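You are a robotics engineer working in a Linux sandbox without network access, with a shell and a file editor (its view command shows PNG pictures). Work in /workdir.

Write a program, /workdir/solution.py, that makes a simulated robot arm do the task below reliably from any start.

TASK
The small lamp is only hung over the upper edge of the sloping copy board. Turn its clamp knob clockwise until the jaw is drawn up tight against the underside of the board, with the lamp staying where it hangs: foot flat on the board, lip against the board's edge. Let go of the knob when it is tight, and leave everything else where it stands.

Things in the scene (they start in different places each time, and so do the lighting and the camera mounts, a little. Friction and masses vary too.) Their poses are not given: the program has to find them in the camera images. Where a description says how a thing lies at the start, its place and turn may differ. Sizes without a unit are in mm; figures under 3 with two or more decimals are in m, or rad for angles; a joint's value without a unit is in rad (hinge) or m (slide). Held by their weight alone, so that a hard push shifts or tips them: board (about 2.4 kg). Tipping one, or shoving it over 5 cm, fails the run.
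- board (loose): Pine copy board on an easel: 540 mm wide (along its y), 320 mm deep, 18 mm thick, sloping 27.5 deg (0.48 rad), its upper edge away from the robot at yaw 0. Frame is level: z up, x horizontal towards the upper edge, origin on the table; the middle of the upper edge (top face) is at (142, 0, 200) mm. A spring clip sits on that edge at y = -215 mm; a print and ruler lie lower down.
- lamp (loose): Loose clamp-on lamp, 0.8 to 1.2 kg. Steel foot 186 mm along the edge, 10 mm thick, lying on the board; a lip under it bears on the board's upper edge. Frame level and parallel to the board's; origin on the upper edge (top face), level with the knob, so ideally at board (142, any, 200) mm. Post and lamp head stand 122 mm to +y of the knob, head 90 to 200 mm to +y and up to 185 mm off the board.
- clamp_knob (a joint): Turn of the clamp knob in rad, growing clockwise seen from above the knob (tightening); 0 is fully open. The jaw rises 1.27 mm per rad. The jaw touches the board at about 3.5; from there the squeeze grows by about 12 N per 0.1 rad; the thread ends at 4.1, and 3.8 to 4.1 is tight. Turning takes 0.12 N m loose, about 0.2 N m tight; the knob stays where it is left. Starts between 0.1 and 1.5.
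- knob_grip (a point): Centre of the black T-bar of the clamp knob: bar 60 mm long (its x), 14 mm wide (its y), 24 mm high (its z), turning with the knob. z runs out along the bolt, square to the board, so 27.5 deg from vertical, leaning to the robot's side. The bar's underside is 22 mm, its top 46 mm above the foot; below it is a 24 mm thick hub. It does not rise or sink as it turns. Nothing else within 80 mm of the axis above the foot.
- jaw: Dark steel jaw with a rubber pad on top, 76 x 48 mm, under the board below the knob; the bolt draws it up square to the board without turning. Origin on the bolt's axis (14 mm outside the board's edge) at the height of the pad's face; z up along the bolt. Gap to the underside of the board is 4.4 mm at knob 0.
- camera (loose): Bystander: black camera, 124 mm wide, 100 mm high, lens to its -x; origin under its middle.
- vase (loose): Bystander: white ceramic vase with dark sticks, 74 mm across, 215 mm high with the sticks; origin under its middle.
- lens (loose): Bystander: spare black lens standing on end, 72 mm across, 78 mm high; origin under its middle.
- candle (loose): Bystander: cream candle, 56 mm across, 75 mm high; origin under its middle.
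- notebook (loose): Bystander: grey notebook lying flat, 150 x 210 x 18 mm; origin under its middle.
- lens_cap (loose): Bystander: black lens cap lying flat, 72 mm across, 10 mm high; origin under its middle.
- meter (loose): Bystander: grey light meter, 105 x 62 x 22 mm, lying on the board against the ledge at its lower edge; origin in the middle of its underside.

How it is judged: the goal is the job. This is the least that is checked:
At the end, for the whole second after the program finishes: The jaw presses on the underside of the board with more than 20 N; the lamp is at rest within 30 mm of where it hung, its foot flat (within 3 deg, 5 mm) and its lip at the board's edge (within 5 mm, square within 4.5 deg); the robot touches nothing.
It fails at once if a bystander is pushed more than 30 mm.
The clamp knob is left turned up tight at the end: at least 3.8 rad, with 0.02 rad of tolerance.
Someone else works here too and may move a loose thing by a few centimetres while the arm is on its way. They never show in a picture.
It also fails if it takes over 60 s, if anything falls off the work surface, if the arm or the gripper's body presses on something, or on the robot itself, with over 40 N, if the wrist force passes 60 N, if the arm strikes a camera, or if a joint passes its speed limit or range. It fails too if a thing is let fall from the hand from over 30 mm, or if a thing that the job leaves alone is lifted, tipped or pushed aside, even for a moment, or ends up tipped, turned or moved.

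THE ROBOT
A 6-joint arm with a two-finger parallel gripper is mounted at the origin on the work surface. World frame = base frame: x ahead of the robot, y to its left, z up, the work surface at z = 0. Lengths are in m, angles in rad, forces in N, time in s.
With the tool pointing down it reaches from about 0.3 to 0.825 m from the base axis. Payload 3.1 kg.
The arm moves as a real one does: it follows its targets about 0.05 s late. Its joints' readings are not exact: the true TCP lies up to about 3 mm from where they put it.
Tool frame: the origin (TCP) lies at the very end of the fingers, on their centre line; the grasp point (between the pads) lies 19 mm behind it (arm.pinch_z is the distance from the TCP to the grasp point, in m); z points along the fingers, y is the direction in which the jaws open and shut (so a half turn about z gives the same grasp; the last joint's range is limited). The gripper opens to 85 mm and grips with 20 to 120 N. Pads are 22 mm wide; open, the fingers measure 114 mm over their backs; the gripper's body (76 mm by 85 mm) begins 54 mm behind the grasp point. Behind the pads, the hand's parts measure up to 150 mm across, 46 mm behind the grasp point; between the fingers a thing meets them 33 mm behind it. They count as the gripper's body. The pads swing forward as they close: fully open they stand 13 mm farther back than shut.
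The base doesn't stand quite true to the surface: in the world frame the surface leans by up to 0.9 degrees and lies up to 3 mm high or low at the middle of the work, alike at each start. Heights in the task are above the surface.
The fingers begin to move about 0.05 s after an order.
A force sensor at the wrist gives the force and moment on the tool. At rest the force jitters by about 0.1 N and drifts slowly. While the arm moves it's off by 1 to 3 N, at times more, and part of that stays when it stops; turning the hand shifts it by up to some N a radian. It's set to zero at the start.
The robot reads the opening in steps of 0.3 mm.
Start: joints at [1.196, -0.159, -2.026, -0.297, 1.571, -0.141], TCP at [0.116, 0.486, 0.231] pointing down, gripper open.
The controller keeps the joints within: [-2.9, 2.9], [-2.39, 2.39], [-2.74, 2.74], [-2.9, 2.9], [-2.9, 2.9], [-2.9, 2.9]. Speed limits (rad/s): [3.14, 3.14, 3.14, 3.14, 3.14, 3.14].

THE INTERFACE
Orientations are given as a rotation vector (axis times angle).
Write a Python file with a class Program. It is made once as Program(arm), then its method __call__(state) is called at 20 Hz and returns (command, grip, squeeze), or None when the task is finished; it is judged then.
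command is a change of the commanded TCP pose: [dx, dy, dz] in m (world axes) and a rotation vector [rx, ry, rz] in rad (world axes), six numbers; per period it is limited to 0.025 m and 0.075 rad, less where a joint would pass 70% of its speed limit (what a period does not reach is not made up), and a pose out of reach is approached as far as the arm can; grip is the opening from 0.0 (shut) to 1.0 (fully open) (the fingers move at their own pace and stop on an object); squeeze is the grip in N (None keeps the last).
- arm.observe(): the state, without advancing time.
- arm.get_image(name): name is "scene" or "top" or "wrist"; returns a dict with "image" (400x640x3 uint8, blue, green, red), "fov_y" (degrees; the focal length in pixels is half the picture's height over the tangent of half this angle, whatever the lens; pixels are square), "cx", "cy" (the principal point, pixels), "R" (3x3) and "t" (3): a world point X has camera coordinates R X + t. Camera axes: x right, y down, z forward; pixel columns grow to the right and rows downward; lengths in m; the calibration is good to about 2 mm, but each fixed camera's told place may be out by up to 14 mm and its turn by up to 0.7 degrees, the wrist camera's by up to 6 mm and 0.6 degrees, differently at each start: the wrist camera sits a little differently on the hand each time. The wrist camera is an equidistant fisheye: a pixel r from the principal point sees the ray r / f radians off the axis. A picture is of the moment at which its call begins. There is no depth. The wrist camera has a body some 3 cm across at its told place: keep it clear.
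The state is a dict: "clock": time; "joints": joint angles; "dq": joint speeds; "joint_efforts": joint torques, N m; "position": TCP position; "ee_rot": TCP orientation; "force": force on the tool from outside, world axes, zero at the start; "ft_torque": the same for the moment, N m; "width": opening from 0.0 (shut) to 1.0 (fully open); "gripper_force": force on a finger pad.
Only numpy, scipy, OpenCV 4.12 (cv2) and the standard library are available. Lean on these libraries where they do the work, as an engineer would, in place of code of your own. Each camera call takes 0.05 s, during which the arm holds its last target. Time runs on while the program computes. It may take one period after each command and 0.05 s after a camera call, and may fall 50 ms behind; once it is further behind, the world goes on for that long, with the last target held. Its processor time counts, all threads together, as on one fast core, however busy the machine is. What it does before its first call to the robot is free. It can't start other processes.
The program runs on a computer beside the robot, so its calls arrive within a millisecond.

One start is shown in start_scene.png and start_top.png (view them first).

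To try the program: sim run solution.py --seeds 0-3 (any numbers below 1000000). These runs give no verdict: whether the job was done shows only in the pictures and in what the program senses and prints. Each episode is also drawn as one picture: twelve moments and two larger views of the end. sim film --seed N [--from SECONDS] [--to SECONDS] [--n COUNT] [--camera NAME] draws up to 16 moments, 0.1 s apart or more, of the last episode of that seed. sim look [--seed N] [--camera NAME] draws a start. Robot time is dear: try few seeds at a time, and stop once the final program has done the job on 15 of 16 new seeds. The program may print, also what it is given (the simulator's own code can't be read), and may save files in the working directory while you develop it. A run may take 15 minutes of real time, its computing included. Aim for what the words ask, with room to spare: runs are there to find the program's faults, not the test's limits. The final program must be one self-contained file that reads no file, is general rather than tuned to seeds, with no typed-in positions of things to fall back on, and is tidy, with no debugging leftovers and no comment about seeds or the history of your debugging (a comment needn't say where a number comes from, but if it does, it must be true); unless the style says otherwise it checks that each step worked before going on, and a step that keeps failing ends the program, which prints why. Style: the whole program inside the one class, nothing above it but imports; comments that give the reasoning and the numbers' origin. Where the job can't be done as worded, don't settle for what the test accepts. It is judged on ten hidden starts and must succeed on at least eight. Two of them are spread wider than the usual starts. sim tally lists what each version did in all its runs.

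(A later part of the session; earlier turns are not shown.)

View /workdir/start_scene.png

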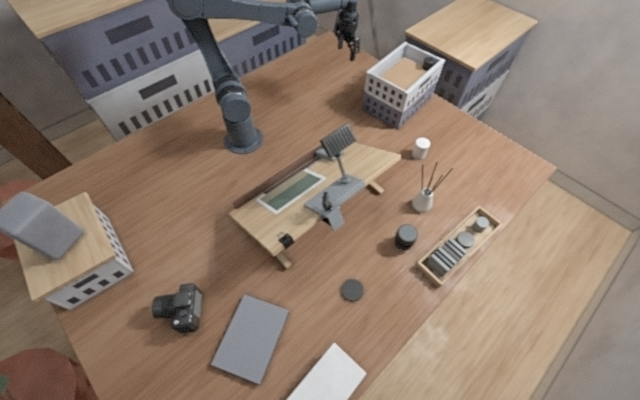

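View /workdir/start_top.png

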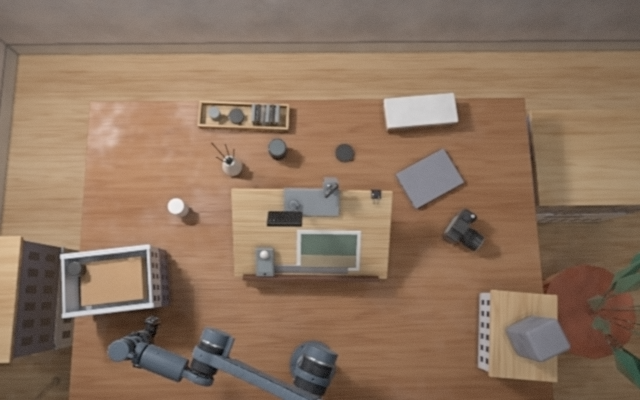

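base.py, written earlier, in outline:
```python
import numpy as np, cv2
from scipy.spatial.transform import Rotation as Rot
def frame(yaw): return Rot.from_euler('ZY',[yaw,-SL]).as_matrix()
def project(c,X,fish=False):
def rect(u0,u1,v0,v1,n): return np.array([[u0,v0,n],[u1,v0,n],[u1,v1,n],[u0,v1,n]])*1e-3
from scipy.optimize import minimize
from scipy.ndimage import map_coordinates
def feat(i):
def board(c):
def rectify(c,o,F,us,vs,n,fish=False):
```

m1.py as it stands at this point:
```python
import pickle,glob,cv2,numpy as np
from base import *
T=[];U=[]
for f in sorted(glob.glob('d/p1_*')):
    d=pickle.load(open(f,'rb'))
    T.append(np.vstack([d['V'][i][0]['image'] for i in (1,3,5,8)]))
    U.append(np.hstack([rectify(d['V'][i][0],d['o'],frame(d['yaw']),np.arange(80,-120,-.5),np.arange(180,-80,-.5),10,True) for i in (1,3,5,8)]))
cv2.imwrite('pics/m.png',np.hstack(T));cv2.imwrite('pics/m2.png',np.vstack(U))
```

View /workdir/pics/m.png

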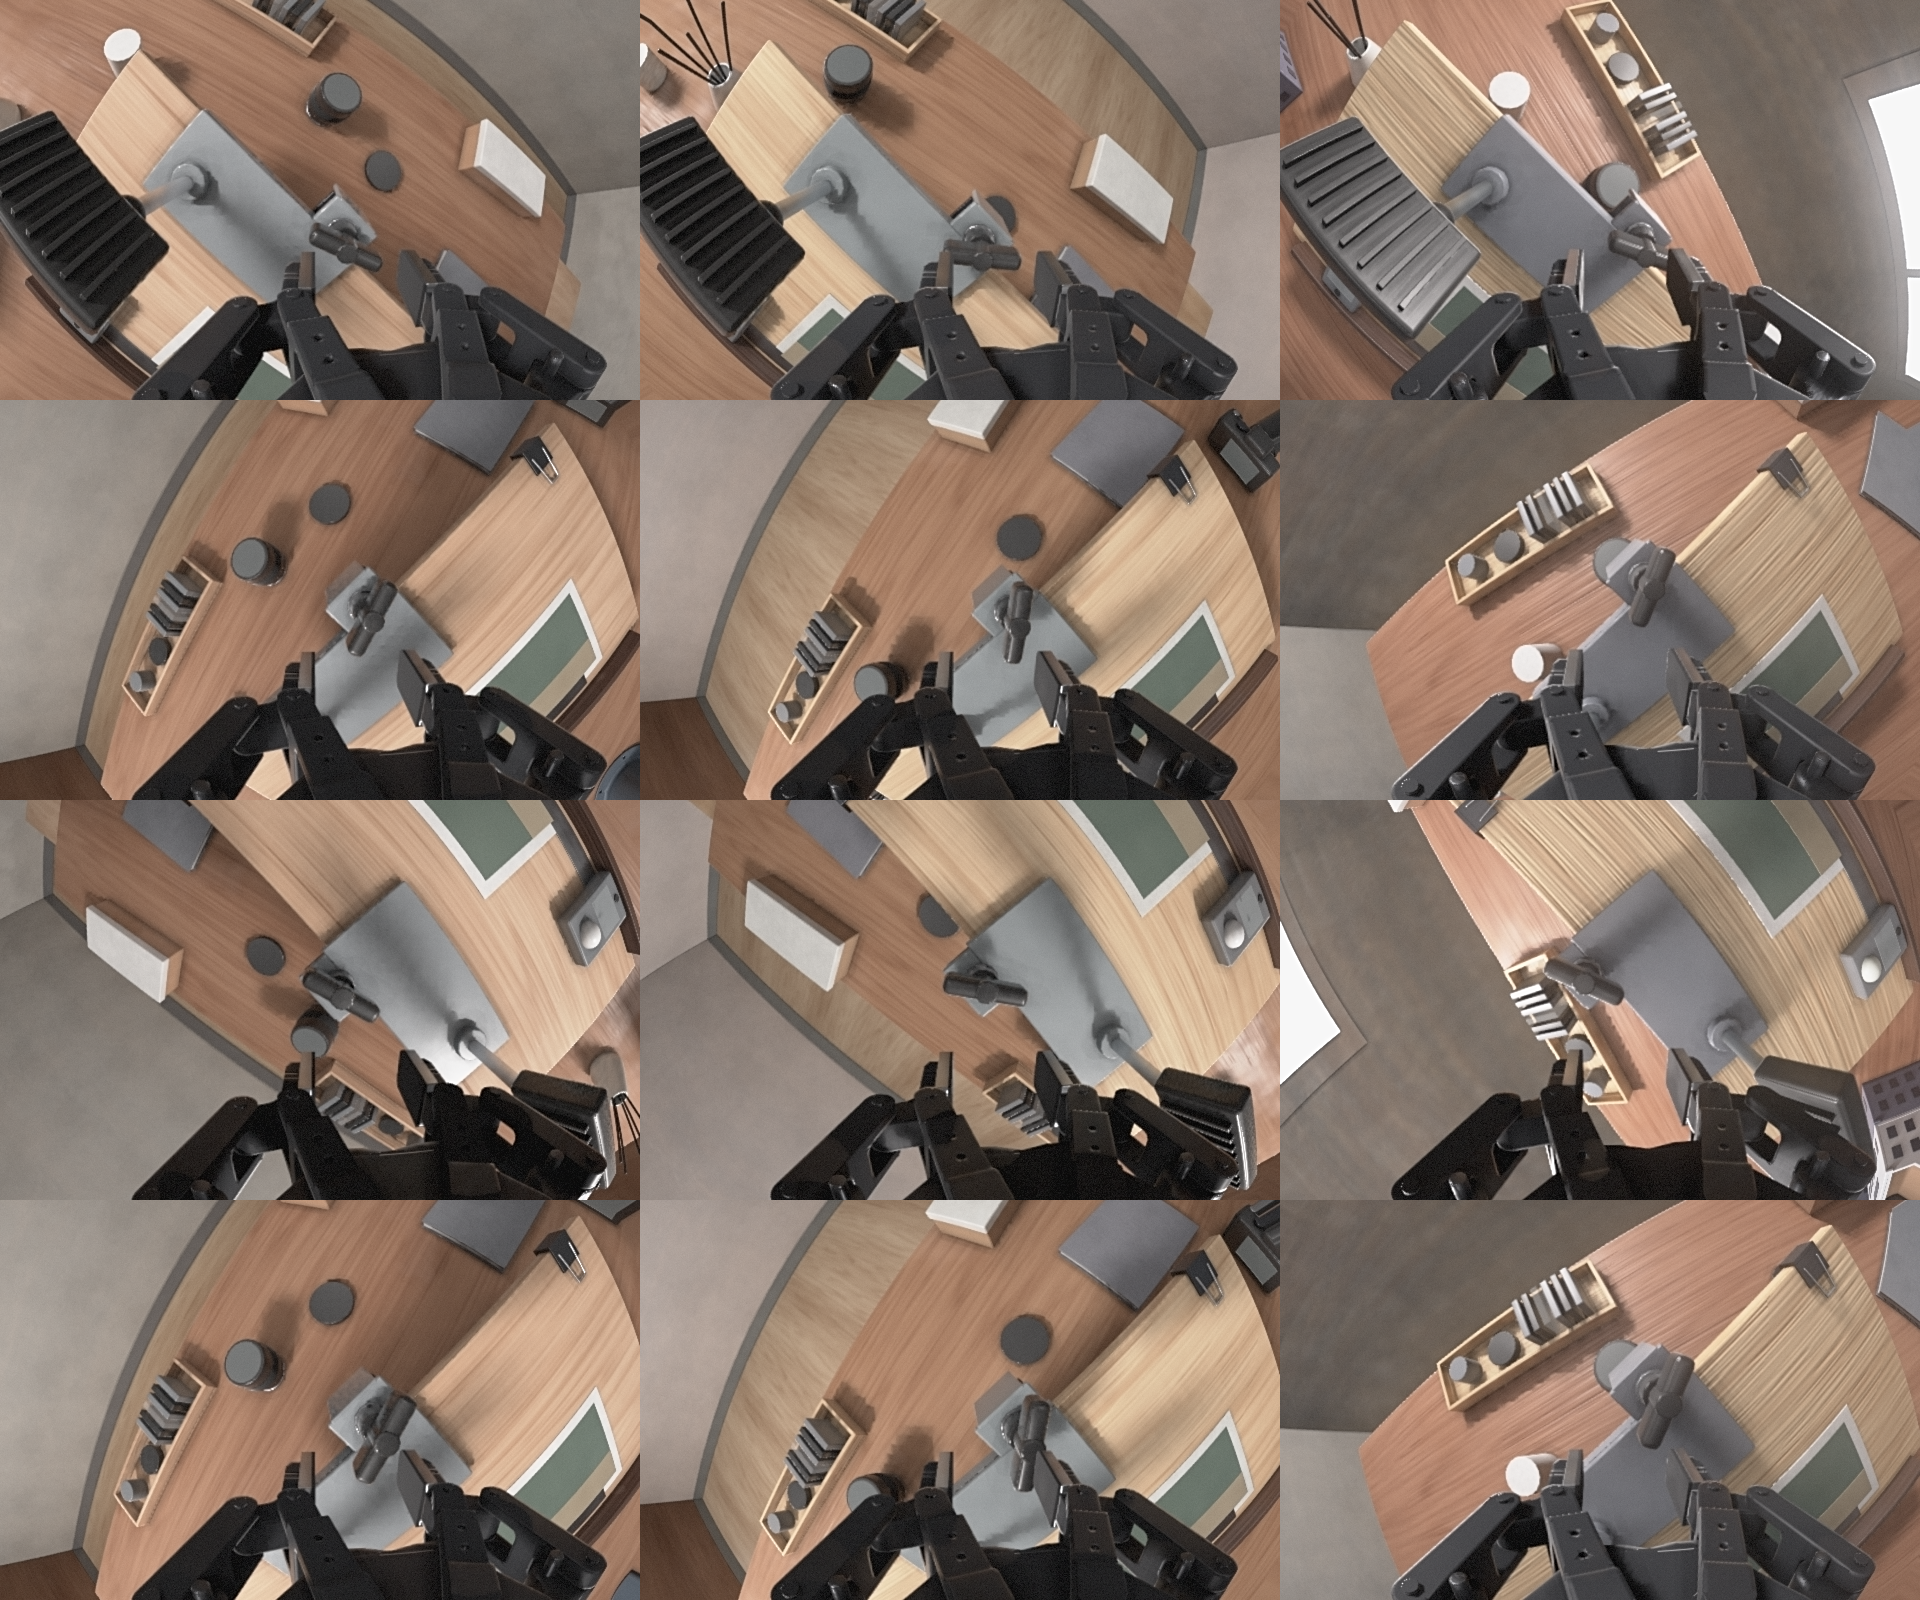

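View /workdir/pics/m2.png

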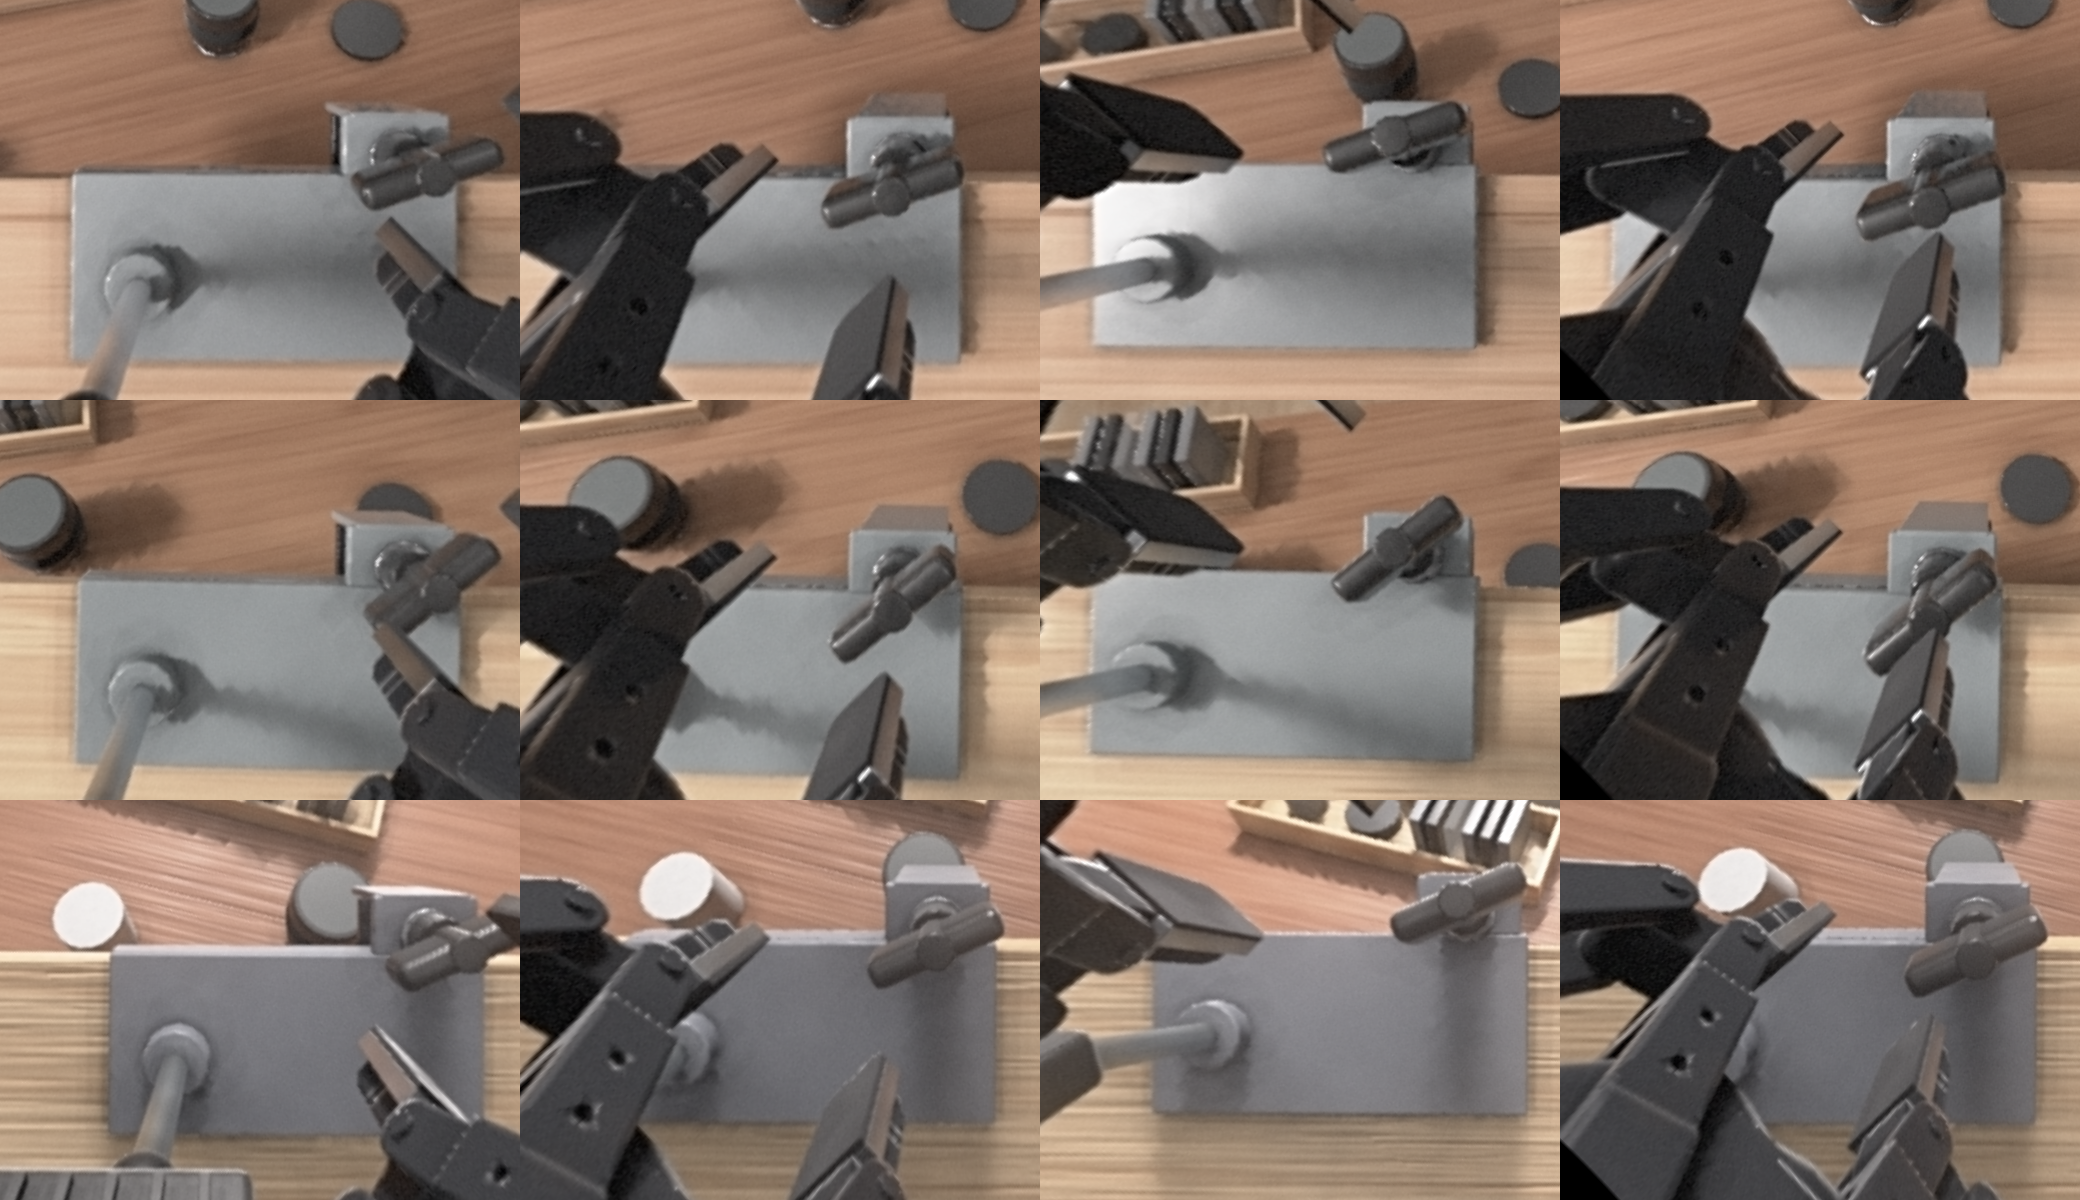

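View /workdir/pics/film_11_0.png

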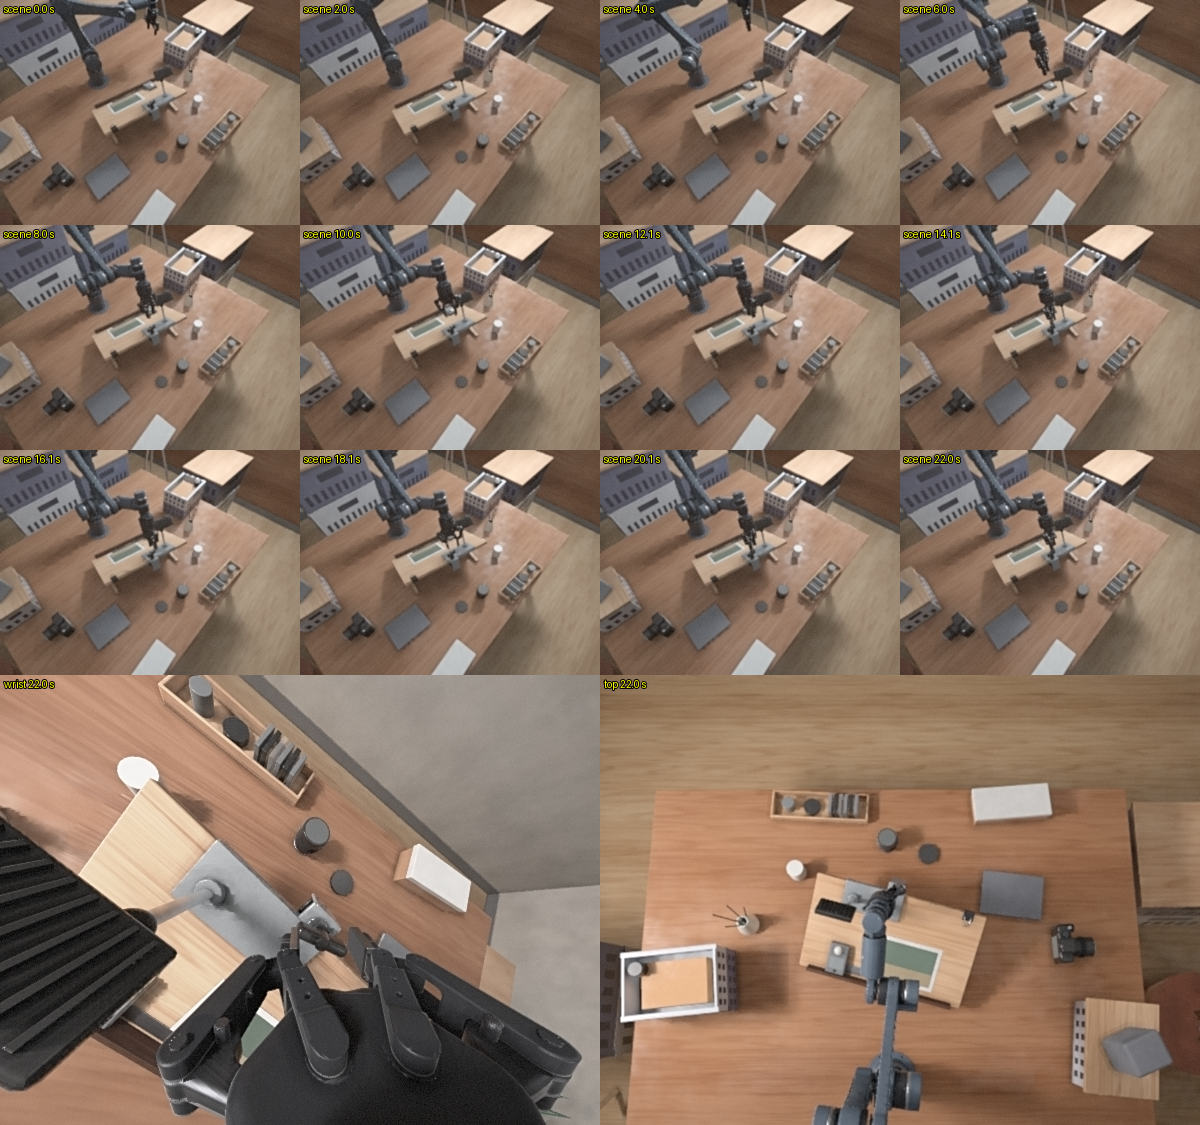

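```bash
cd /workdir; cat > fit.py <<'E'
import pickle,glob,cv2,numpy as np
from base import *
from scipy.optimize import least_squares
from scipy.ndimage import gaussian_filter1d
def cam(c,m):
    R=Rot.from_rotvec(m[3:6]).as_matrix();return dict(c,R=R@c['R'],t=R@c['t']+m[:3])
def edges(G):
    lo,hi,a,b=G
    return [((lo,a),(lo,b),(-1,0)),((lo,a),(hi,a),(0,-1)),((lo,b),(hi,b),(0,1)),((hi,.035),(hi,b),(1,0))]
def model(G,C):
    out=[]
    for p,q,n in edges(G):
        p,q,n=map(np.array,(p,q,n));h=.01 if (C[:2]-p)@n<0 else 0.
        if n[0]==1 and h==0: continue
        for s in np.linspace(.05,.95,25): out.append(np.r_[p+s*(q-p),h,n,0])
    return np.array(out)
def measure(c,o,F,G,rng):
    C=F.T@(-c['R'].T@c['t']-o);M=model(G,C)
    im=c['image'].astype(np.float32);w=im[...,2]-im[...,0]
    s=np.arange(-rng-.003,rng+.003,.00025);T=np.cross(M[:,3:],[0,0,1])
    prof=0
    for t in np.linspace(-.002,.002,5):
        X=M[:,None,:3]+s[None,:,None]*M[:,None,3:]+t*T[:,None]
        prof=prof+cv2.remap(w,project(c,o+X@F.T,True).astype(np.float32),None,cv2.INTER_LINEAR)/5
    g=gaussian_filter1d(prof,3,axis=1,order=1);k=g[:,12:-12].argmax(1)+12;i=np.arange(len(k))
    px=project(c,o+(M[:,:3]+s[k,None]*M[:,3:])@F.T,True)
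    ok=(prof[i,k+10]-prof[i,k-10]>18)&(prof[i,k-10]<20)&(px[:,1]<245)&(px[:,1]>5)&(px[:,0]>5)&(px[:,0]<635)
    return px,ok,C
def back(c,px,o,F,h):
    f=200/np.tan(np.radians(c['fov_y'])/2);q=(px-[c['cx'],c['cy']])/f;r=np.linalg.norm(q,axis=1,keepdims=True)
    d=np.c_[q/r*np.sin(r),np.cos(r)]@c['R']@F;C=F.T@(-c['R'].T@c['t']-o)
    return C+d*((h-C[2])/d[:,2])[:,None]
U=[]
for f in sorted(glob.glob('d/p1_*')):
  d=pickle.load(open(f,'rb'))
  for idx in ([1,3,5],range(11)):
    V=[d['V'][i][0] for i in idx]
    def un(x): return d['o']+x[:3],Rot.from_rotvec(x[3:6]).as_matrix()@frame(d['yaw']),x[6:12],[-.09+x[12],0,-.036,.15]
    x=np.zeros(13)
    for rng in (.022,.01,.004,.003):
        o,F,m,G=un(x);me=[measure(cam(c,m),o,F,G,rng) for c in V]
        def res(x):
            o,F,m,G=un(x);r=[]
            for c,(px,ok,C) in zip(V,me):
                M=model(G,C)[ok];r.append(((back(cam(c,m),px[ok],o,F,M[:,2])-M[:,:3])*M[:,3:]).sum(1)/.0005)
            return np.r_[np.concatenate(r),x/np.array([.05,.05,.003,.012,.012,.1,.003,.003,.003,.006,.006,.006,.01])]
        S=least_squares(res,x,loss='soft_l1',x_scale=.01);x=S.x
    print(np.round(x*1e3,1),len(S.fun),np.median(abs(S.fun))*.5,np.std(S.fun)*.5)
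  o,F,m,G=un(x)
  for hh in (56,10):
    row=[]
    for i in (1,2,3,4,5,7):
      im=rectify(cam(d['V'][i][0],m),o,F,np.arange(54,-26,-.25),np.arange(40,-40,-.25),hh,True);im=cv2.convertScaleAbs(im,alpha=1.5)
      cv2.drawMarker(im,(160,160),(0,0,255));row.append(im)
    U.append(np.hstack(row))
cv2.imwrite('pics/m.png',np.vstack(U[::2]+U[1:2]))
E
python3 fit.py
```

View /workdir/pics/m.png

```text
[ -6.7  -4.    4.1   0.4   0.2  -3.5   4.4   2.6  -2.   -4.3 -11.8  -2.2
  -0.1] 130 0.009010672691229377 0.18936244359171436
[-7.1 -3.8  4.5  0.2 -6.8 -1.6  3.9  3.7 -1.9 -0.8 -9.9 -1.4  0.2] 342 0.23000126784460118 0.28991850627841564
[-11.4  -4.8   2.2   4.1  -0.9 -21.    1.6   3.7  -1.1  -3.2   0.5   0.4
  -0.5] 128 0.018727772655866004 0.14844665790191414
[-11.7  -4.6   2.2   3.2  -2.2 -19.4   0.7   5.2  -1.1   1.7   3.3   2.5
  -0.1] 334 0.2248042088409674 0.25217635630480034
[ 14.5 -23.7   3.3   3.4   8.4  -3.8  -3.7   2.2  -1.8  -1.9  -2.7   0.6
  -0.4] 141 0.01674583107613703 0.15690638532292137
[ 14.5 -23.6   3.3   2.8   7.1  -2.8  -3.7   1.9  -1.8  -3.3  -2.9   0.9
  -0.3] 367 0.01821537568034992 0.18632623457276054
```

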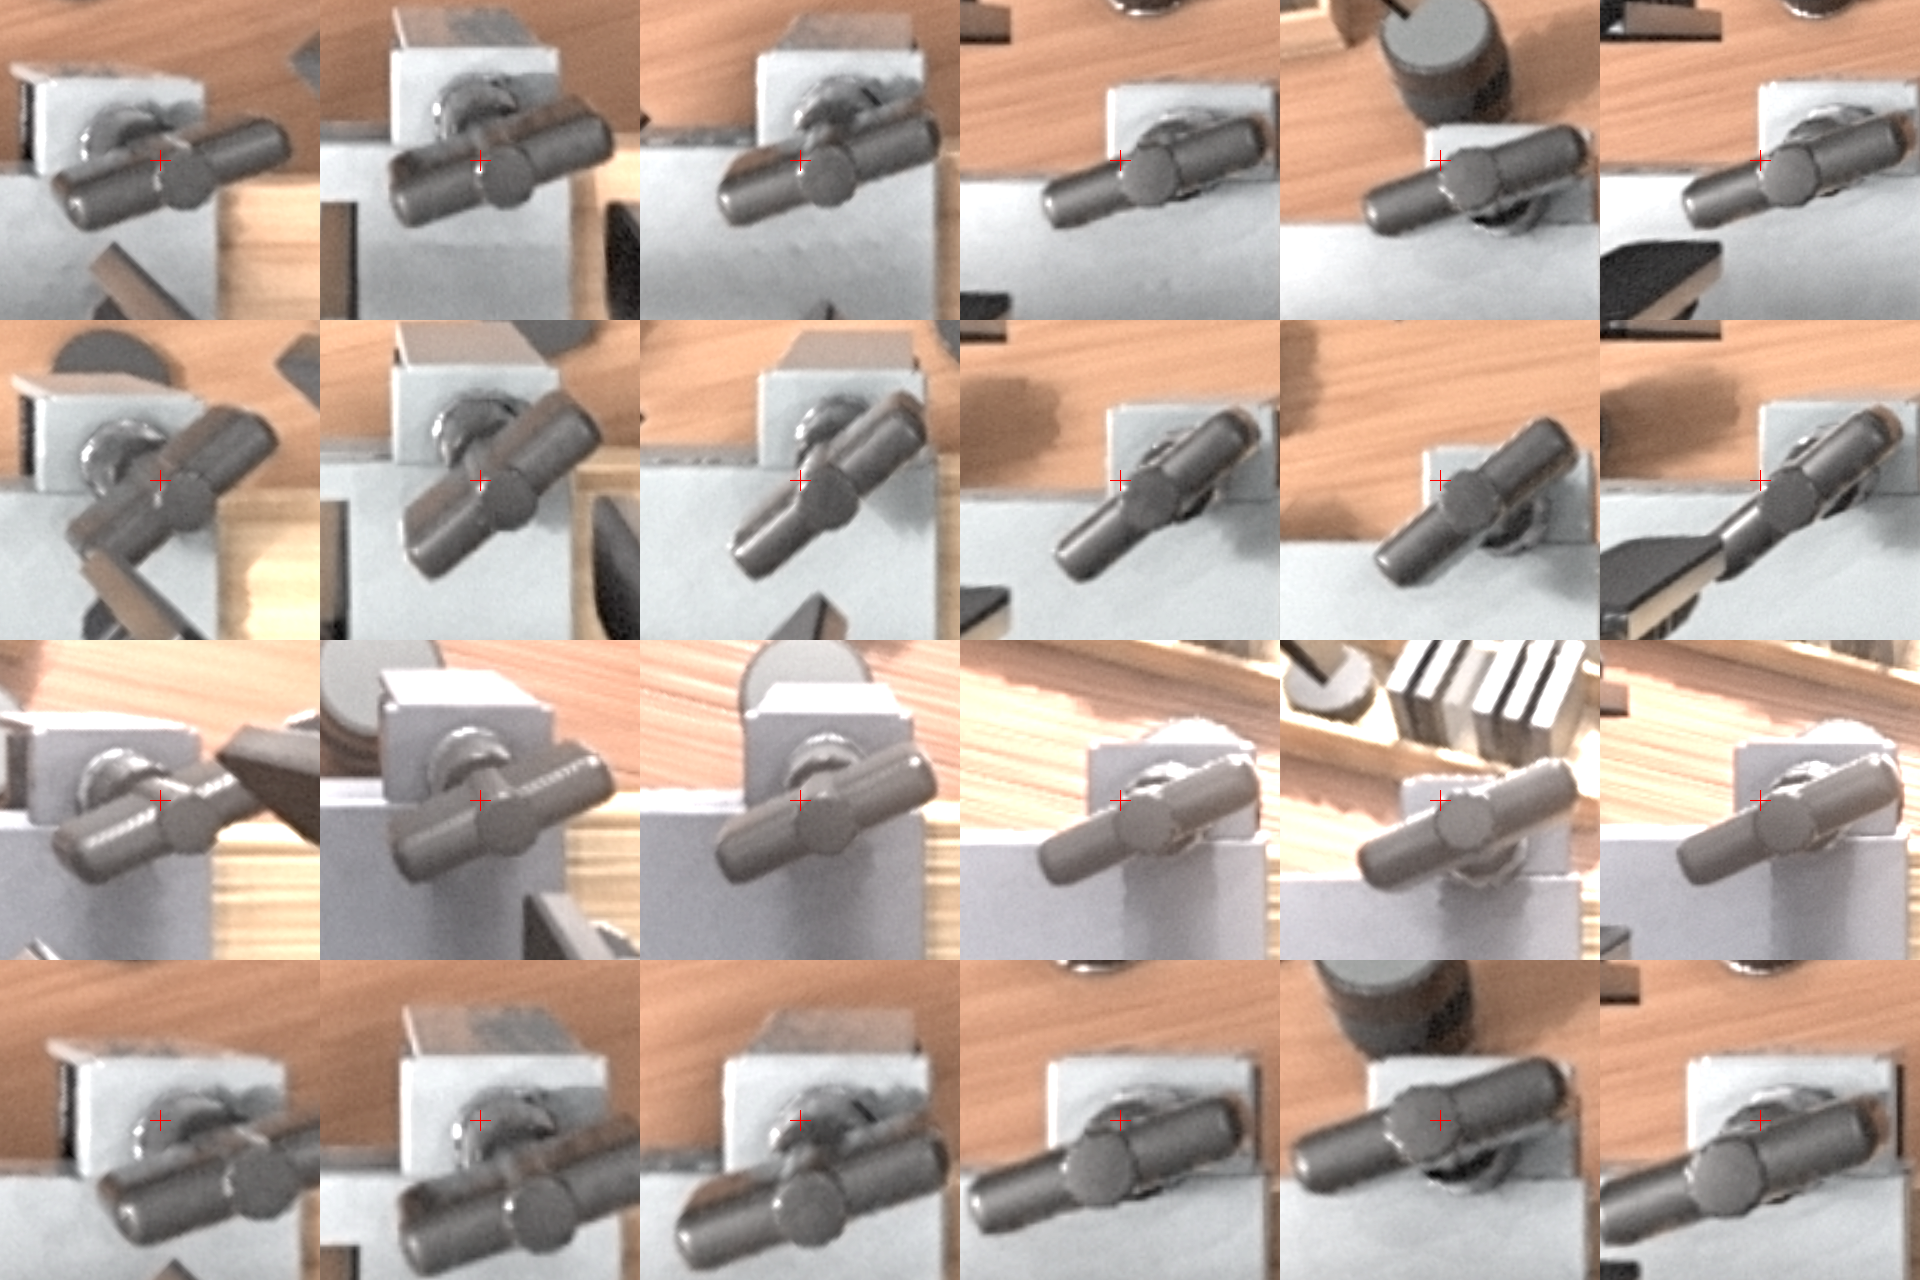

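```bash
cd /workdir; cat > solution.py <<'E'
import cv2
import numpy as np
from scipy.ndimage import gaussian_filter1d
from scipy.optimize import least_squares
from scipy.spatial.transform import Rotation


class Program:
    """Tightens the lamp's clamp knob.

    The top camera finds the board and the lamp on it to a centimetre or two. The wrist camera
    then fits the outline of the lamp's foot from several rolls about the bolt, which gives the
    bolt's axis and the camera's own mounting error, and reads the T-bar's angle. The hand turns
    the bar in strokes, with a new look before each grasp and after the last.

    The lamp frame used here is a (position, Rotation) pair: origin where the bolt's axis meets
    the plane of the board's top face, u up the slope, v along the edge, n out along the bolt.
    A "roll" is the angle of the tool's x axis, clockwise from u. The knob's angle is counted the
    same way (at 0 its bar lies along u), so the jaws fit the bar at roll = knob angle, modulo pi.
    """

    class Failure(Exception):
        """A step cannot be done; the text says why."""

    PERIOD = 0.05

    # From the task's description.
    SLOPE = 0.48
    EDGE_HEIGHT = 0.200
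    BOLT_OUTSIDE_EDGE = 0.014
    FOOT_THICKNESS = 0.010
    BAR_HALF_WIDTH = 0.007
    KNOB_TIGHT = 3.8
    # The foot's outline (u from, u to, v from, v to), measured in wrist pictures.
    FOOT = (-0.099, -0.009, -0.029, 0.157)

    # Heights (n) of the fingertips. The bar spans 32 to 56 mm and the wider hub lies below it,
    # so at 39 mm the pads hold 17 mm of bar and a height error of 7 mm still misses the hub.
    FIND_HEIGHT = 0.20
    LOOK_HEIGHT = 0.11
    GRASP_HEIGHT = 0.039

    # The wrist camera rides 73 mm off the axis at the height of the lamp's head. Between these
    # rolls, half a turn apart, it stays on the side away from the head.
    ROLL_RANGE = (-0.84, 2.30)
    LAST_JOINT_LIMIT = 2.75    # 0.15 rad short of the controller's

    KNOB_GOAL = 3.97           # well inside 3.8 to 4.1, without running into the thread's end
    SQUEEZE = 40.0             # on 22 mm pads this carries some 0.9 N m; the knob needs 0.2
    TORQUE_LIMIT = 0.40        # twice the tight torque: the thread's end, or a jam
    TOUCH_FORCE = 6.0          # twice the 3 N that the force reading is off by in motion
    FORCE_LIMIT = 25.0         # far below the 60 N allowed at the wrist

    def __init__(self, arm):
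        self.arm = arm
        self.state = None
        self.position = None       # the pose that has been commanded
        self.attitude = None
        self.opening = 1.0
        self.lamp = None
        self.mount = np.zeros(6)   # correction of the wrist camera: shift, rotation vector
        self.roll = None
        self.roll_range = None
        self.steps = self.job()

    def __call__(self, state):
        self.state = state
        return next(self.steps, None)

    # ------------------------------------------------------------------ the job

    def job(self):
        self.position, self.attitude = self.measured_pose()
        try:
            self.find_from_above()
            yield from self.travel()
            yield from self.tighten()
        except self.Failure as failure:
            print(f"Stopped: {failure}")
            if self.roll is not None:
                yield from self.let_go()

    def tighten(self):
        """Look, grasp, turn, let go, until the bar is seen at a tight angle."""
        # The bar looks the same every half turn. The knob starts between 0.1 and 1.5, which
        # settles the first reading; each later one is taken nearest to where it was left.
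        knob = yield from self.survey(expected=1.3)
        setbacks = 0
        while knob < self.KNOB_TIGHT + 0.08:    # 0.08: margin for the reading of the bar
            if setbacks > 3 or self.state["clock"] > 50.0:
                raise self.Failure(f"out of tries or time, with the knob at {knob:.2f} rad")
            half_turns = np.pi * np.floor((knob - self.roll_range[0] + 0.2) / np.pi)
            yield from self.hover(self.LOOK_HEIGHT, knob - half_turns)
            if not self.lamp_in_place():
                print("The lamp has been moved; finding it again.")
                setbacks += 1
                knob = yield from self.survey(knob)
                continue
            if not (yield from self.grasp()):
                print("Missed the bar; finding it again.")
                setbacks += 1
                yield from self.let_go()
                knob = yield from self.survey(knob)
                continue
            stop = min(self.KNOB_GOAL - half_turns, self.roll_range[1])
            if not (yield from self.turn(stop)):
                setbacks += 1
            left_at = self.roll + half_turns
            yield from self.let_go()
            view = self.wrist_view()
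            knob = self.read_bar([view], left_at)
            if knob is None or abs(knob - left_at) > 0.1 or not self.lamp_in_place():
                print("The knob is not as the hand left it; looking again.")
                setbacks += 1
                knob = yield from self.survey(left_at)
        print(f"Done: the knob is tight at {knob:.2f} rad and the lamp hangs in place.")

    def travel(self):
        """Rise clear of everything, then swing round the base to above the knob."""
        roll = 1.5    # within the last joint's range however the board is turned
        goal, attitude = self.tool_pose(self.FIND_HEIGHT, roll)
        clear = goal[2] + 0.07    # some 0.1 m above the lamp's head, the tallest thing
        yield from self.move(np.r_[self.position[:2], clear], self.attitude)

        # Position in cylinder coordinates, to keep away from the base. Attitude as heading,
        # lean and roll, since the whole rotation may exceed the half turn of a shortest path.
        yaw = self.lamp[1].as_euler("ZYX")[0]
        start_heading = self.attitude.as_euler("ZYX")[0]
        upright = Rotation.from_euler("ZX", [start_heading, np.pi])
        skew = (upright.inv() * self.attitude).as_rotvec()
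        start = [np.hypot(*self.position[:2]), np.arctan2(self.position[1], self.position[0]),
                 0.0, yaw - start_heading]
        end = [np.hypot(*goal[:2]), np.arctan2(goal[1], goal[0]), self.SLOPE, roll]
        for share in self.ramp(4.0):
            radius, bearing, lean, turn = np.add(start, share * np.subtract(end, start))
            yield self.command(
                np.array([radius * np.cos(bearing), radius * np.sin(bearing), clear]),
                Rotation.from_euler("ZYZ", [yaw, -lean, -turn])
                * Rotation.from_euler("X", np.pi) * Rotation.from_rotvec((1 - share) * skew))
        yield from self.move(goal, attitude)
        yield from self.settle()
        self.roll = roll

        # The last joint turns one for one with the roll.
        top = min(self.ROLL_RANGE[1], roll + self.LAST_JOINT_LIMIT - self.state["joints"][5])
        self.roll_range = (top - np.pi, top)

    def survey(self, expected):
        """Locate the lamp with the wrist camera and return the knob's angle.

        The camera's mounting error turns with the hand while the lamp does not, so views over
        half a turn tell the two apart. If the views disagree, the lamp was moved between them.
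        """
        low, high = self.roll_range
        for _ in range(3):
            yield from self.hover(self.FIND_HEIGHT, high)
            if not self.find_foot(self.wrist_view()):
                continue
            views = []
            for roll in (high, (low + high) / 2, low):
                yield from self.hover(self.LOOK_HEIGHT, roll)
                views.append(self.wrist_view())
            fit = self.fit_foot(views, calibrate=True)
            if fit is None:
                continue
            self.lamp, self.mount = fit
            knob = self.read_bar(views, expected)
            if knob is not None:
                return knob
        raise self.Failure("the wrist camera cannot make out the lamp's foot and knob")

    def lamp_in_place(self):
        """Check in a new picture that the lamp is where the hand expects it, and follow it."""
        fit = self.fit_foot([self.wrist_view()], calibrate=False)
        if fit is None or np.linalg.norm(fit[0][0] - self.lamp[0]) > 0.005:
            return False
        self.lamp = fit[0]
        return True

    def grasp(self):
        """Go down round the bar and shut on it; False if something else is met."""
        rest = self.state["force"].copy()
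        for step in self.move(*self.tool_pose(self.GRASP_HEIGHT, self.roll), speed=0.08):
            if np.linalg.norm(self.state["force"] - rest) > self.TOUCH_FORCE:
                return False
            yield step
        yield from self.hold(0.3)
        self.rest_force = self.state["force"].copy()
        self.rest_torque = self.state["ft_torque"].copy()

        # Shut quickly to 26 mm, then gently, so that the first pad to touch only nudges the bar.
        for opening in np.r_[np.full(10, 0.3), np.linspace(0.3, 0.1, 10), np.zeros(5)]:
            self.opening = opening
            yield self.command(self.position + self.give_way(), self.attitude)
        gap = self.state["width"] * 0.085
        return abs(gap - 2 * self.BAR_HALF_WIDTH) < 0.004 and self.state["gripper_force"] > 10.0

    def turn(self, stop):
        """Roll the hand about the bolt up to `stop`; False if the knob resists before that."""
        start = self.roll
        axis = self.lamp[1].apply([0, 0, 1])
        for share in self.ramp(0.5 + (stop - start) / 0.7):
            torque = (self.state["ft_torque"] - self.rest_torque) @ axis
            force = np.linalg.norm(self.state["force"] - self.rest_force)
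            if torque > self.TORQUE_LIMIT or force > self.FORCE_LIMIT:
                print(f"Stroke cut short at {torque:.2f} N m, {force:.0f} N.")
                return False
            self.roll = start + share * (stop - start)
            yield self.command(self.position + self.give_way(), self.tool_pose(0, self.roll)[1])
        yield from self.hold(0.25)
        return True

    def give_way(self):
        """A step along the force on the hand, so that it follows the knob and does not drag it.

        Forces within the sensor's error in motion (3 N) are left alone.
        """
        force = self.state["force"] - self.rest_force
        size = np.linalg.norm(force)
        if size < 3.0:
            return np.zeros(3)
        return force / size * min(2e-5 * (size - 3.0), 3e-4)

    def let_go(self):
        """Open the hand and draw it back along the bolt."""
        self.opening = 1.0
        for _ in range(30):
            if self.state["width"] > 0.9:
                break
            yield from self.hold(self.PERIOD)
        yield from self.hover(self.LOOK_HEIGHT, self.roll)

    # ------------------------------------------------------------------ motion

    def tool_pose(self, height, roll):
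        """The tool on the bolt's axis, pointing down it."""
        origin, frame = self.lamp
        return (origin + frame.apply([0, 0, height]),
                frame * Rotation.from_euler("ZX", [-roll, np.pi]))

    def measured_pose(self):
        return np.array(self.state["position"]), Rotation.from_rotvec(self.state["ee_rot"])

    def command(self, position, attitude):
        change = np.r_[position - self.position, (attitude * self.attitude.inv()).as_rotvec()]
        self.position, self.attitude = position, attitude
        return change, self.opening, self.SQUEEZE

    def ramp(self, duration):
        """Shares of a move, one a period, starting and ending at rest (peak: 1.5 x the mean)."""
        t = np.linspace(0, 1, int(duration / self.PERIOD) + 3)[1:]
        return t * t * (3 - 2 * t)

    def move(self, position, attitude, speed=0.2):
        """A straight move with little rotation."""
        start, start_attitude = self.position, self.attitude
        turn = (attitude * start_attitude.inv()).as_rotvec()
        for share in self.ramp(np.linalg.norm(position - start) / speed + 0.1):
            yield self.command(start + share * (position - start),
                               Rotation.from_rotvec(share * turn) * start_attitude)

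    def hover(self, height, roll):
        """Go to a place on the bolt's axis and come to rest there."""
        start, start_roll = self.position, self.roll
        goal, attitude = self.tool_pose(height, start_roll)
        skew = (self.attitude * attitude.inv()).as_rotvec()
        # A mean of 0.95 rad/s peaks just under the limit of 0.075 rad a period.
        duration = max(np.linalg.norm(goal - start) / 0.12,
                       (abs(roll - start_roll) + np.linalg.norm(skew)) / 0.95)
        for share in self.ramp(duration):
            self.roll = start_roll + share * (roll - start_roll)
            yield self.command(
                start + share * (goal - start),
                Rotation.from_rotvec((1 - share) * skew) * self.tool_pose(height, self.roll)[1])
        yield from self.hold(0.3)

    def hold(self, duration):
        for _ in range(round(duration / self.PERIOD)):
            yield self.command(self.position, self.attitude)

    def settle(self):
        """Take out the offset between the sum of the commands and the pose the arm reports."""
        goal = self.position, self.attitude
        yield from self.hold(0.6)
        self.position, self.attitude = self.measured_pose()
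        if np.linalg.norm(self.position - goal[0]) > 0.04:
            raise self.Failure("the arm cannot reach the place above the knob")
        yield from self.move(*goal, speed=0.05)

    # ------------------------------------------------------------------ cameras

    def wrist_view(self):
        return dict(self.arm.get_image("wrist"), fisheye=True)

    @staticmethod
    def corrected(view, mount):
        turn = Rotation.from_rotvec(mount[3:]).as_matrix()
        return dict(view, R=turn @ view["R"], t=turn @ view["t"] + mount[:3])

    @staticmethod
    def focal_length(view):
        return view["image"].shape[0] / 2 / np.tan(np.radians(view["fov_y"]) / 2)

    @staticmethod
    def eye(view, pose):
        """The camera's place in the frame `pose`."""
        return pose[1].inv().apply(-view["R"].T @ view["t"] - pose[0])

    def project(self, view, pose, points):
        """Pixels of points given in the frame `pose`."""
        p = (points @ pose[1].as_matrix().T + pose[0]) @ view["R"].T + view["t"]
        if view.get("fisheye"):
            radius = np.hypot(p[..., 0], p[..., 1]) + 1e-12
            scale = np.arctan2(radius, p[..., 2]) / radius
        else:
            scale = 1 / p[..., 2]
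        return self.focal_length(view) * p[..., :2] * scale[..., None] + [view["cx"], view["cy"]]

    @staticmethod
    def sample(image, pixels):
        return cv2.remap(image, pixels.astype(np.float32), None, cv2.INTER_LINEAR)

    @staticmethod
    def grid(u, v, n):
        return np.stack(np.broadcast_arrays(u[:, None], v[None, :], n), axis=-1)

    @staticmethod
    def warmth(view):
        """Red minus blue: near 0 on the grey steel in any light, 40 or more on wood."""
        return view["image"][..., 2].astype(np.float32) - view["image"][..., 0]

    @staticmethod
    def unobstructed(pixels):
        """Wrist pixels inside the picture and above the fingertips, which begin near row 255."""
        return np.all((pixels > 5) & (pixels < [635, 242]), axis=-1)

    # ------------------------------------------------------------------ perception

    def find_from_above(self):
        """Match a drawing of the board to the top picture, then seek the foot along its edge."""
        def features(image):
            # Logarithms, so that the light's level and tint drop out of the correlation. Green
            # against red tells pine from the redder table.
            log = np.log(image.astype(np.float32) + 10)
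            return np.dstack([log[..., 1], 4 * (log[..., 1] - log[..., 2])])

        # (u from, u to, v from, v to) in mm from the middle of the upper edge, and the colour.
        # The board's size is given; the rest is measured in top pictures.
        patches = [((-360, 40, -310, 310), (80, 105, 150)),     # table
                   ((-320, 0, -270, 270), (130, 175, 210)),     # pine
                   ((-302, -154, -172, 38), (200, 200, 200)),   # the print's margin
                   ((-290, -166, -160, 26), (95, 120, 135)),    # its brown part
                   ((-246, -166, -160, 26), (95, 110, 85)),     # its green part
                   ((-325, -308, -240, 240), (45, 55, 80))]     # ledge
        view = self.arm.get_image("top")
        eye = -view["R"].T @ view["t"]

        def at_edge_height(pixel):
            ray = view["R"].T @ np.r_[(pixel - [view["cx"], view["cy"]]) / self.focal_length(view), 1]
            return eye + ray * (self.EDGE_HEIGHT - eye[2]) / ray[2]

        # The camera is 1.6 m away, so a drawing made for the picture's middle serves everywhere.
        middle = np.array([view["cx"], view["cy"]])
        anchor = np.array([65, 50])
        halved = cv2.resize(features(view["image"]), None, fx=0.5, fy=0.5,
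                            interpolation=cv2.INTER_AREA)
        matches = []
        for yaw in np.radians(np.arange(-60, 61, 3)):
            pose = at_edge_height(middle), Rotation.from_euler("ZY", [yaw, -self.SLOPE])
            drawing = np.zeros((130, 130, 3), np.uint8)
            for (u0, u1, v0, v1), colour in patches:
                corners = np.array([[u0, v0, 0], [u1, v0, 0], [u1, v1, 0], [u0, v1, 0]]) / 1000
                pixels = (self.project(view, pose, corners) - middle) / 2 + anchor
                cv2.fillConvexPoly(drawing, np.round(pixels * 16).astype(np.int32), colour, shift=4)
            scores = cv2.matchTemplate(halved, features(drawing), cv2.TM_CCOEFF_NORMED,
                                       mask=drawing.any(axis=2).astype(np.uint8))
            _, score, _, place = cv2.minMaxLoc(np.nan_to_num(scores, posinf=0, neginf=0))
            matches.append((score, at_edge_height((place + anchor) * 2 + 0.5), pose[1]))
        score, edge, frame = max(matches, key=lambda match: match[0])
        if score < 0.4:    # a true match scores about 0.7
            raise self.Failure("the top camera does not show the board")

        # The foot is the least warm stretch of its own length in a strip just below the edge.
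        step = 0.002
        along = np.arange(-0.27, 0.27, step)
        strip = self.grid(np.arange(-0.065, -0.02, 0.003), along, self.FOOT_THICKNESS)
        warmth = np.median(self.sample(self.warmth(view), self.project(view, (edge, frame), strip)), 0)
        length = round((self.FOOT[3] - self.FOOT[2]) / step)
        means = np.convolve(warmth, np.ones(length) / length, "valid")
        if means.min() > 0.5 * np.percentile(warmth, 75):
            raise self.Failure("the top camera shows no lamp on the board's edge")
        bolt = [self.BOLT_OUTSIDE_EDGE, along[means.argmin()] - self.FOOT[2], 0]
        self.lamp = edge + frame.apply(bolt), frame

    def find_foot(self, view):
        """Search 90 mm and 20 degrees about the expected pose for a grey foot framed by wood.

        That covers the top camera's error and someone moving the lamp or the board meanwhile.
        """
        view = self.corrected(view, self.mount)
        u0, u1, v0, v1 = self.FOOT
        step, border, reach = 0.002, 10, 45    # the last two in steps
        foot = np.full((round((u1 - u0) / step), round((v1 - v0) / step)), -1, np.float32)
        template = np.pad(foot, border, constant_values=1)
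        u = u0 + step * (np.arange(template.shape[0] + 2 * reach) - border - reach + 0.5)
        v = v0 + step * (np.arange(template.shape[1] + 2 * reach) - border - reach + 0.5)
        points = self.grid(u, v, self.FOOT_THICKNESS)
        wood = np.clip((self.warmth(view) - 22) / 10, -1, 1)
        origin, frame = self.lamp
        matches = []
        for yaw in np.radians(np.arange(-20, 21, 2)):
            turned = Rotation.from_euler("Z", yaw) * frame
            pixels = self.project(view, (origin, turned), points)
            seen = self.sample(wood, pixels) * self.unobstructed(pixels)
            _, score, _, place = cv2.minMaxLoc(cv2.matchTemplate(seen, template, cv2.TM_CCORR))
            shift = step * np.array([place[1] - reach, place[0] - reach, 0])
            matches.append((score / template.size, origin + turned.apply(shift), turned))
        score, found, turned = max(matches, key=lambda match: match[0])
        if score < 0.45:
            return False
        # The edge's height is known, so slide what was found along the line of sight to it.
        eye = -view["R"].T @ view["t"]
        height = self.EDGE_HEIGHT + self.BOLT_OUTSIDE_EDGE * np.sin(self.SLOPE)
        self.lamp = eye + (found - eye) * (height - eye[2]) / (found[2] - eye[2]), turned
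        return True

    def foot_edges(self, view, pose, reach):
        """Seek the change from steel to wood across the foot's outline, within `reach` of it.

        Returns the outline's points, their outward normals and the pixels where it was found.
        """
        u0, u1, v0, v1 = self.FOOT
        eye = self.eye(view, pose)
        points, normals = [], []
        # The upper side is used only beyond the knob and its bracket.
        for a, b, normal in (((u0, v0), (u0, v1), (-1, 0)), ((u0, v0), (u1, v0), (0, -1)),
                             ((u0, v1), (u1, v1), (0, 1)), ((u1, 0.042), (u1, v1), (1, 0))):
            # Where the camera sees a side face, the outline is that face's lower edge. On the
            # upper side the lip hangs there, so it is left out.
            side_seen = (eye[:2] - a) @ normal > 0
            if side_seen and normal == (1, 0):
                continue
            for place in np.linspace(a, b, 27)[1:-1]:
                points.append([*place, 0 if side_seen else self.FOOT_THICKNESS])
                normals.append([*normal, 0])
        points, normals = np.array(points), np.array(normals, float)

        step, flank = 0.00025, 10    # each side's colour is read 2.5 mm from the edge
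        offsets = step * np.arange(-round(reach / step) - flank, round(reach / step) + flank + 1)
        lines = points[:, None] + offsets[:, None] * normals[:, None]
        tangents = np.cross(normals, [0, 0, 1])[:, None]
        warmth = self.warmth(view)
        profiles = np.mean([self.sample(warmth, self.project(view, pose, lines + t * tangents))
                            for t in (-0.0015, 0, 0.0015)], axis=0)
        rows = np.arange(len(points))
        peak = gaussian_filter1d(profiles, 3, order=1)[:, flank:-flank].argmax(axis=1) + flank
        inside, outside = profiles[rows, peak - flank], profiles[rows, peak + flank]
        pixels = self.project(view, pose, lines[rows, peak])
        good = (inside < 22) & (outside > inside + 18) & self.unobstructed(pixels)
        return points[good], normals[good], pixels[good]

    def fit_foot(self, views, calibrate):
        """Fit the lamp's pose to the foot's outline; (pose, mount), or None if it does not fit.

        With `calibrate` all of the pose and the camera's mount are free; without, only the
        lamp's place and turn in the board's plane.
        """
        origin, frame = self.lamp
        if calibrate:
            # Expected errors of place, turn, and the mount's shift and turn. Height, lean and
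            # mount are about half of the task's bounds; place and yaw are left to the pictures.
            level = Rotation.from_euler("ZY", [frame.as_euler("ZYX")[0], -self.SLOPE])
            spread = np.array([.05, .05, .003, .01, .01, .1] + [.003] * 3 + [.006] * 3)
            reaches = (0.020, 0.008, 0.003)

            def unpack(x):
                x = x * spread
                return (origin + x[:3], Rotation.from_rotvec(x[3:6]) * level), x[6:]
        else:
            spread = np.array([0.003, 0.003, 0.01])
            reaches = (0.008, 0.003)

            def unpack(x):
                u, v, turn = x * spread
                return (origin + frame.apply([u, v, 0]),
                        frame * Rotation.from_euler("Z", turn)), self.mount

        def misses(x, edges):
            """For each view, the pixels from the edges found to the projected outline."""
            pose, mount = unpack(x)
            result = []
            for view, (points, normals, pixels) in zip(views, edges):
                ends = np.stack([points, points + 0.001 * np.cross(normals, [0, 0, 1])])
                a, b = self.project(self.corrected(view, mount), pose, ends)
                along, off = b - a, pixels - a
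                result.append((along[:, 0] * off[:, 1] - along[:, 1] * off[:, 0])
                              / np.linalg.norm(along, axis=1))
            return result

        x = np.zeros(len(spread))
        for reach in reaches:
            pose, mount = unpack(x)
            edges = [self.foot_edges(self.corrected(view, mount), pose, reach) for view in views]
            x = least_squares(lambda x: np.r_[2 * np.concatenate(misses(x, edges)), x], x,
                              loss="soft_l1", ftol=1e-4, max_nfev=30).x

        # Every view must agree, to a pixel, on stretches of the outline in both directions.
        for miss, (_, normals, _) in zip(misses(x, edges), edges):
            if np.abs(normals[np.abs(miss) < 1.0, :2]).sum(axis=0).min() < 4:
                return None
        return unpack(x)

    def read_bar(self, views, expected):
        """The bar's angle within a quarter turn of `expected`, or None if none stands out.

        Each angle is scored by the contrast across the outline of the bar's two wings. Its sign
        is ignored: the glossy bar can be lighter than what lies behind it.
        """
        angles = expected + np.arange(-np.pi / 2, np.pi / 2, 0.01)
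        along = np.stack([np.cos(angles), -np.sin(angles), 0 * angles], axis=-1)
        across = np.cross([0, 0, 1], along)
        wing = np.linspace(0.013, 0.026, 10)[:, None]    # between the boss and the rounded end
        scores = np.zeros(len(angles))
        for view in views:
            view = self.corrected(view, self.mount)
            image = np.log(view["image"].astype(np.float32) + 20)
            eye = self.eye(view, self.lamp)
            for outward in (across, -across):
                # The bar's edges are rounded: its outline runs low on the camera's side and
                # high on the far side.
                heights = np.where(outward @ eye > self.BAR_HALF_WIDTH, 0.037, 0.051)
                edge = self.BAR_HALF_WIDTH * outward + heights[:, None] * [0, 0, 1]
                for end in (along, -along):
                    line = edge[:, None] + wing * end[:, None]
                    outer, inner = (
                        self.sample(image, self.project(view, self.lamp, line + d * outward[:, None]))
                        for d in (0.0012, -0.0012))
                    scores += np.sqrt(np.linalg.norm(np.median(outer - inner, axis=1), axis=-1))
        scores = gaussian_filter1d(scores, 3, mode="wrap")
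        if scores.max() < 1.4 * np.median(scores):
            return None
        return angles[scores.argmax()]
E
cat > off1.py <<'E'
import pickle,glob,numpy as np,time
from solution import *
class A:
    def get_image(s,n): return s.im
for f in sorted(glob.glob('d/p1_*')):
    d=pickle.load(open(f,'rb'));a=A();a.im=d['top'];P=Program(a);P.find_from_above();print(P.lamp[0],P.lamp[1].as_euler('ZYX'))
    V=[dict(v[0],fisheye=True) for v in d['V']]
    t=time.process_time();print(P.find_foot(V[5]),P.lamp[0],P.lamp[1].as_euler('ZYX'),time.process_time()-t)
    P.lamp,P.mount=P.fit_foot([V[1],V[3],V[5]],True);print(P.lamp[0],P.lamp[1].as_euler('ZYX'),P.mount,time.process_time()-t)
    print(P.read_bar([V[1],V[3],V[5]],1.3),time.process_time()-t)
    for v in V:
        r=P.fit_foot([v],False);print('   ',r and np.round((r[0][0]-P.lamp[0])*1e3,1),P.read_bar([v],1.3))
E
python3 off1.py
```

```text
[ 0.58500732 -0.01850357  0.20646491] [-2.61799388e-01 -4.80000000e-01  2.77555756e-17]
True [ 0.58217484 -0.02002027  0.20646491] [-2.61799388e-01 -4.80000000e-01  2.77555756e-17] 0.06670727999999992
Traceback (most recent call last):
  File "/workdir/off1.py", line 9, in <module>
    P.lamp,P.mount=P.fit_foot([V[1],V[3],V[5]],True);print(P.lamp[0],P.lamp[1].as_euler('ZYX'),P.mount,time.process_time()-t)
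    ^^^^^^^^^^^^^^
TypeError: cannot unpack non-iterable NoneType object
```

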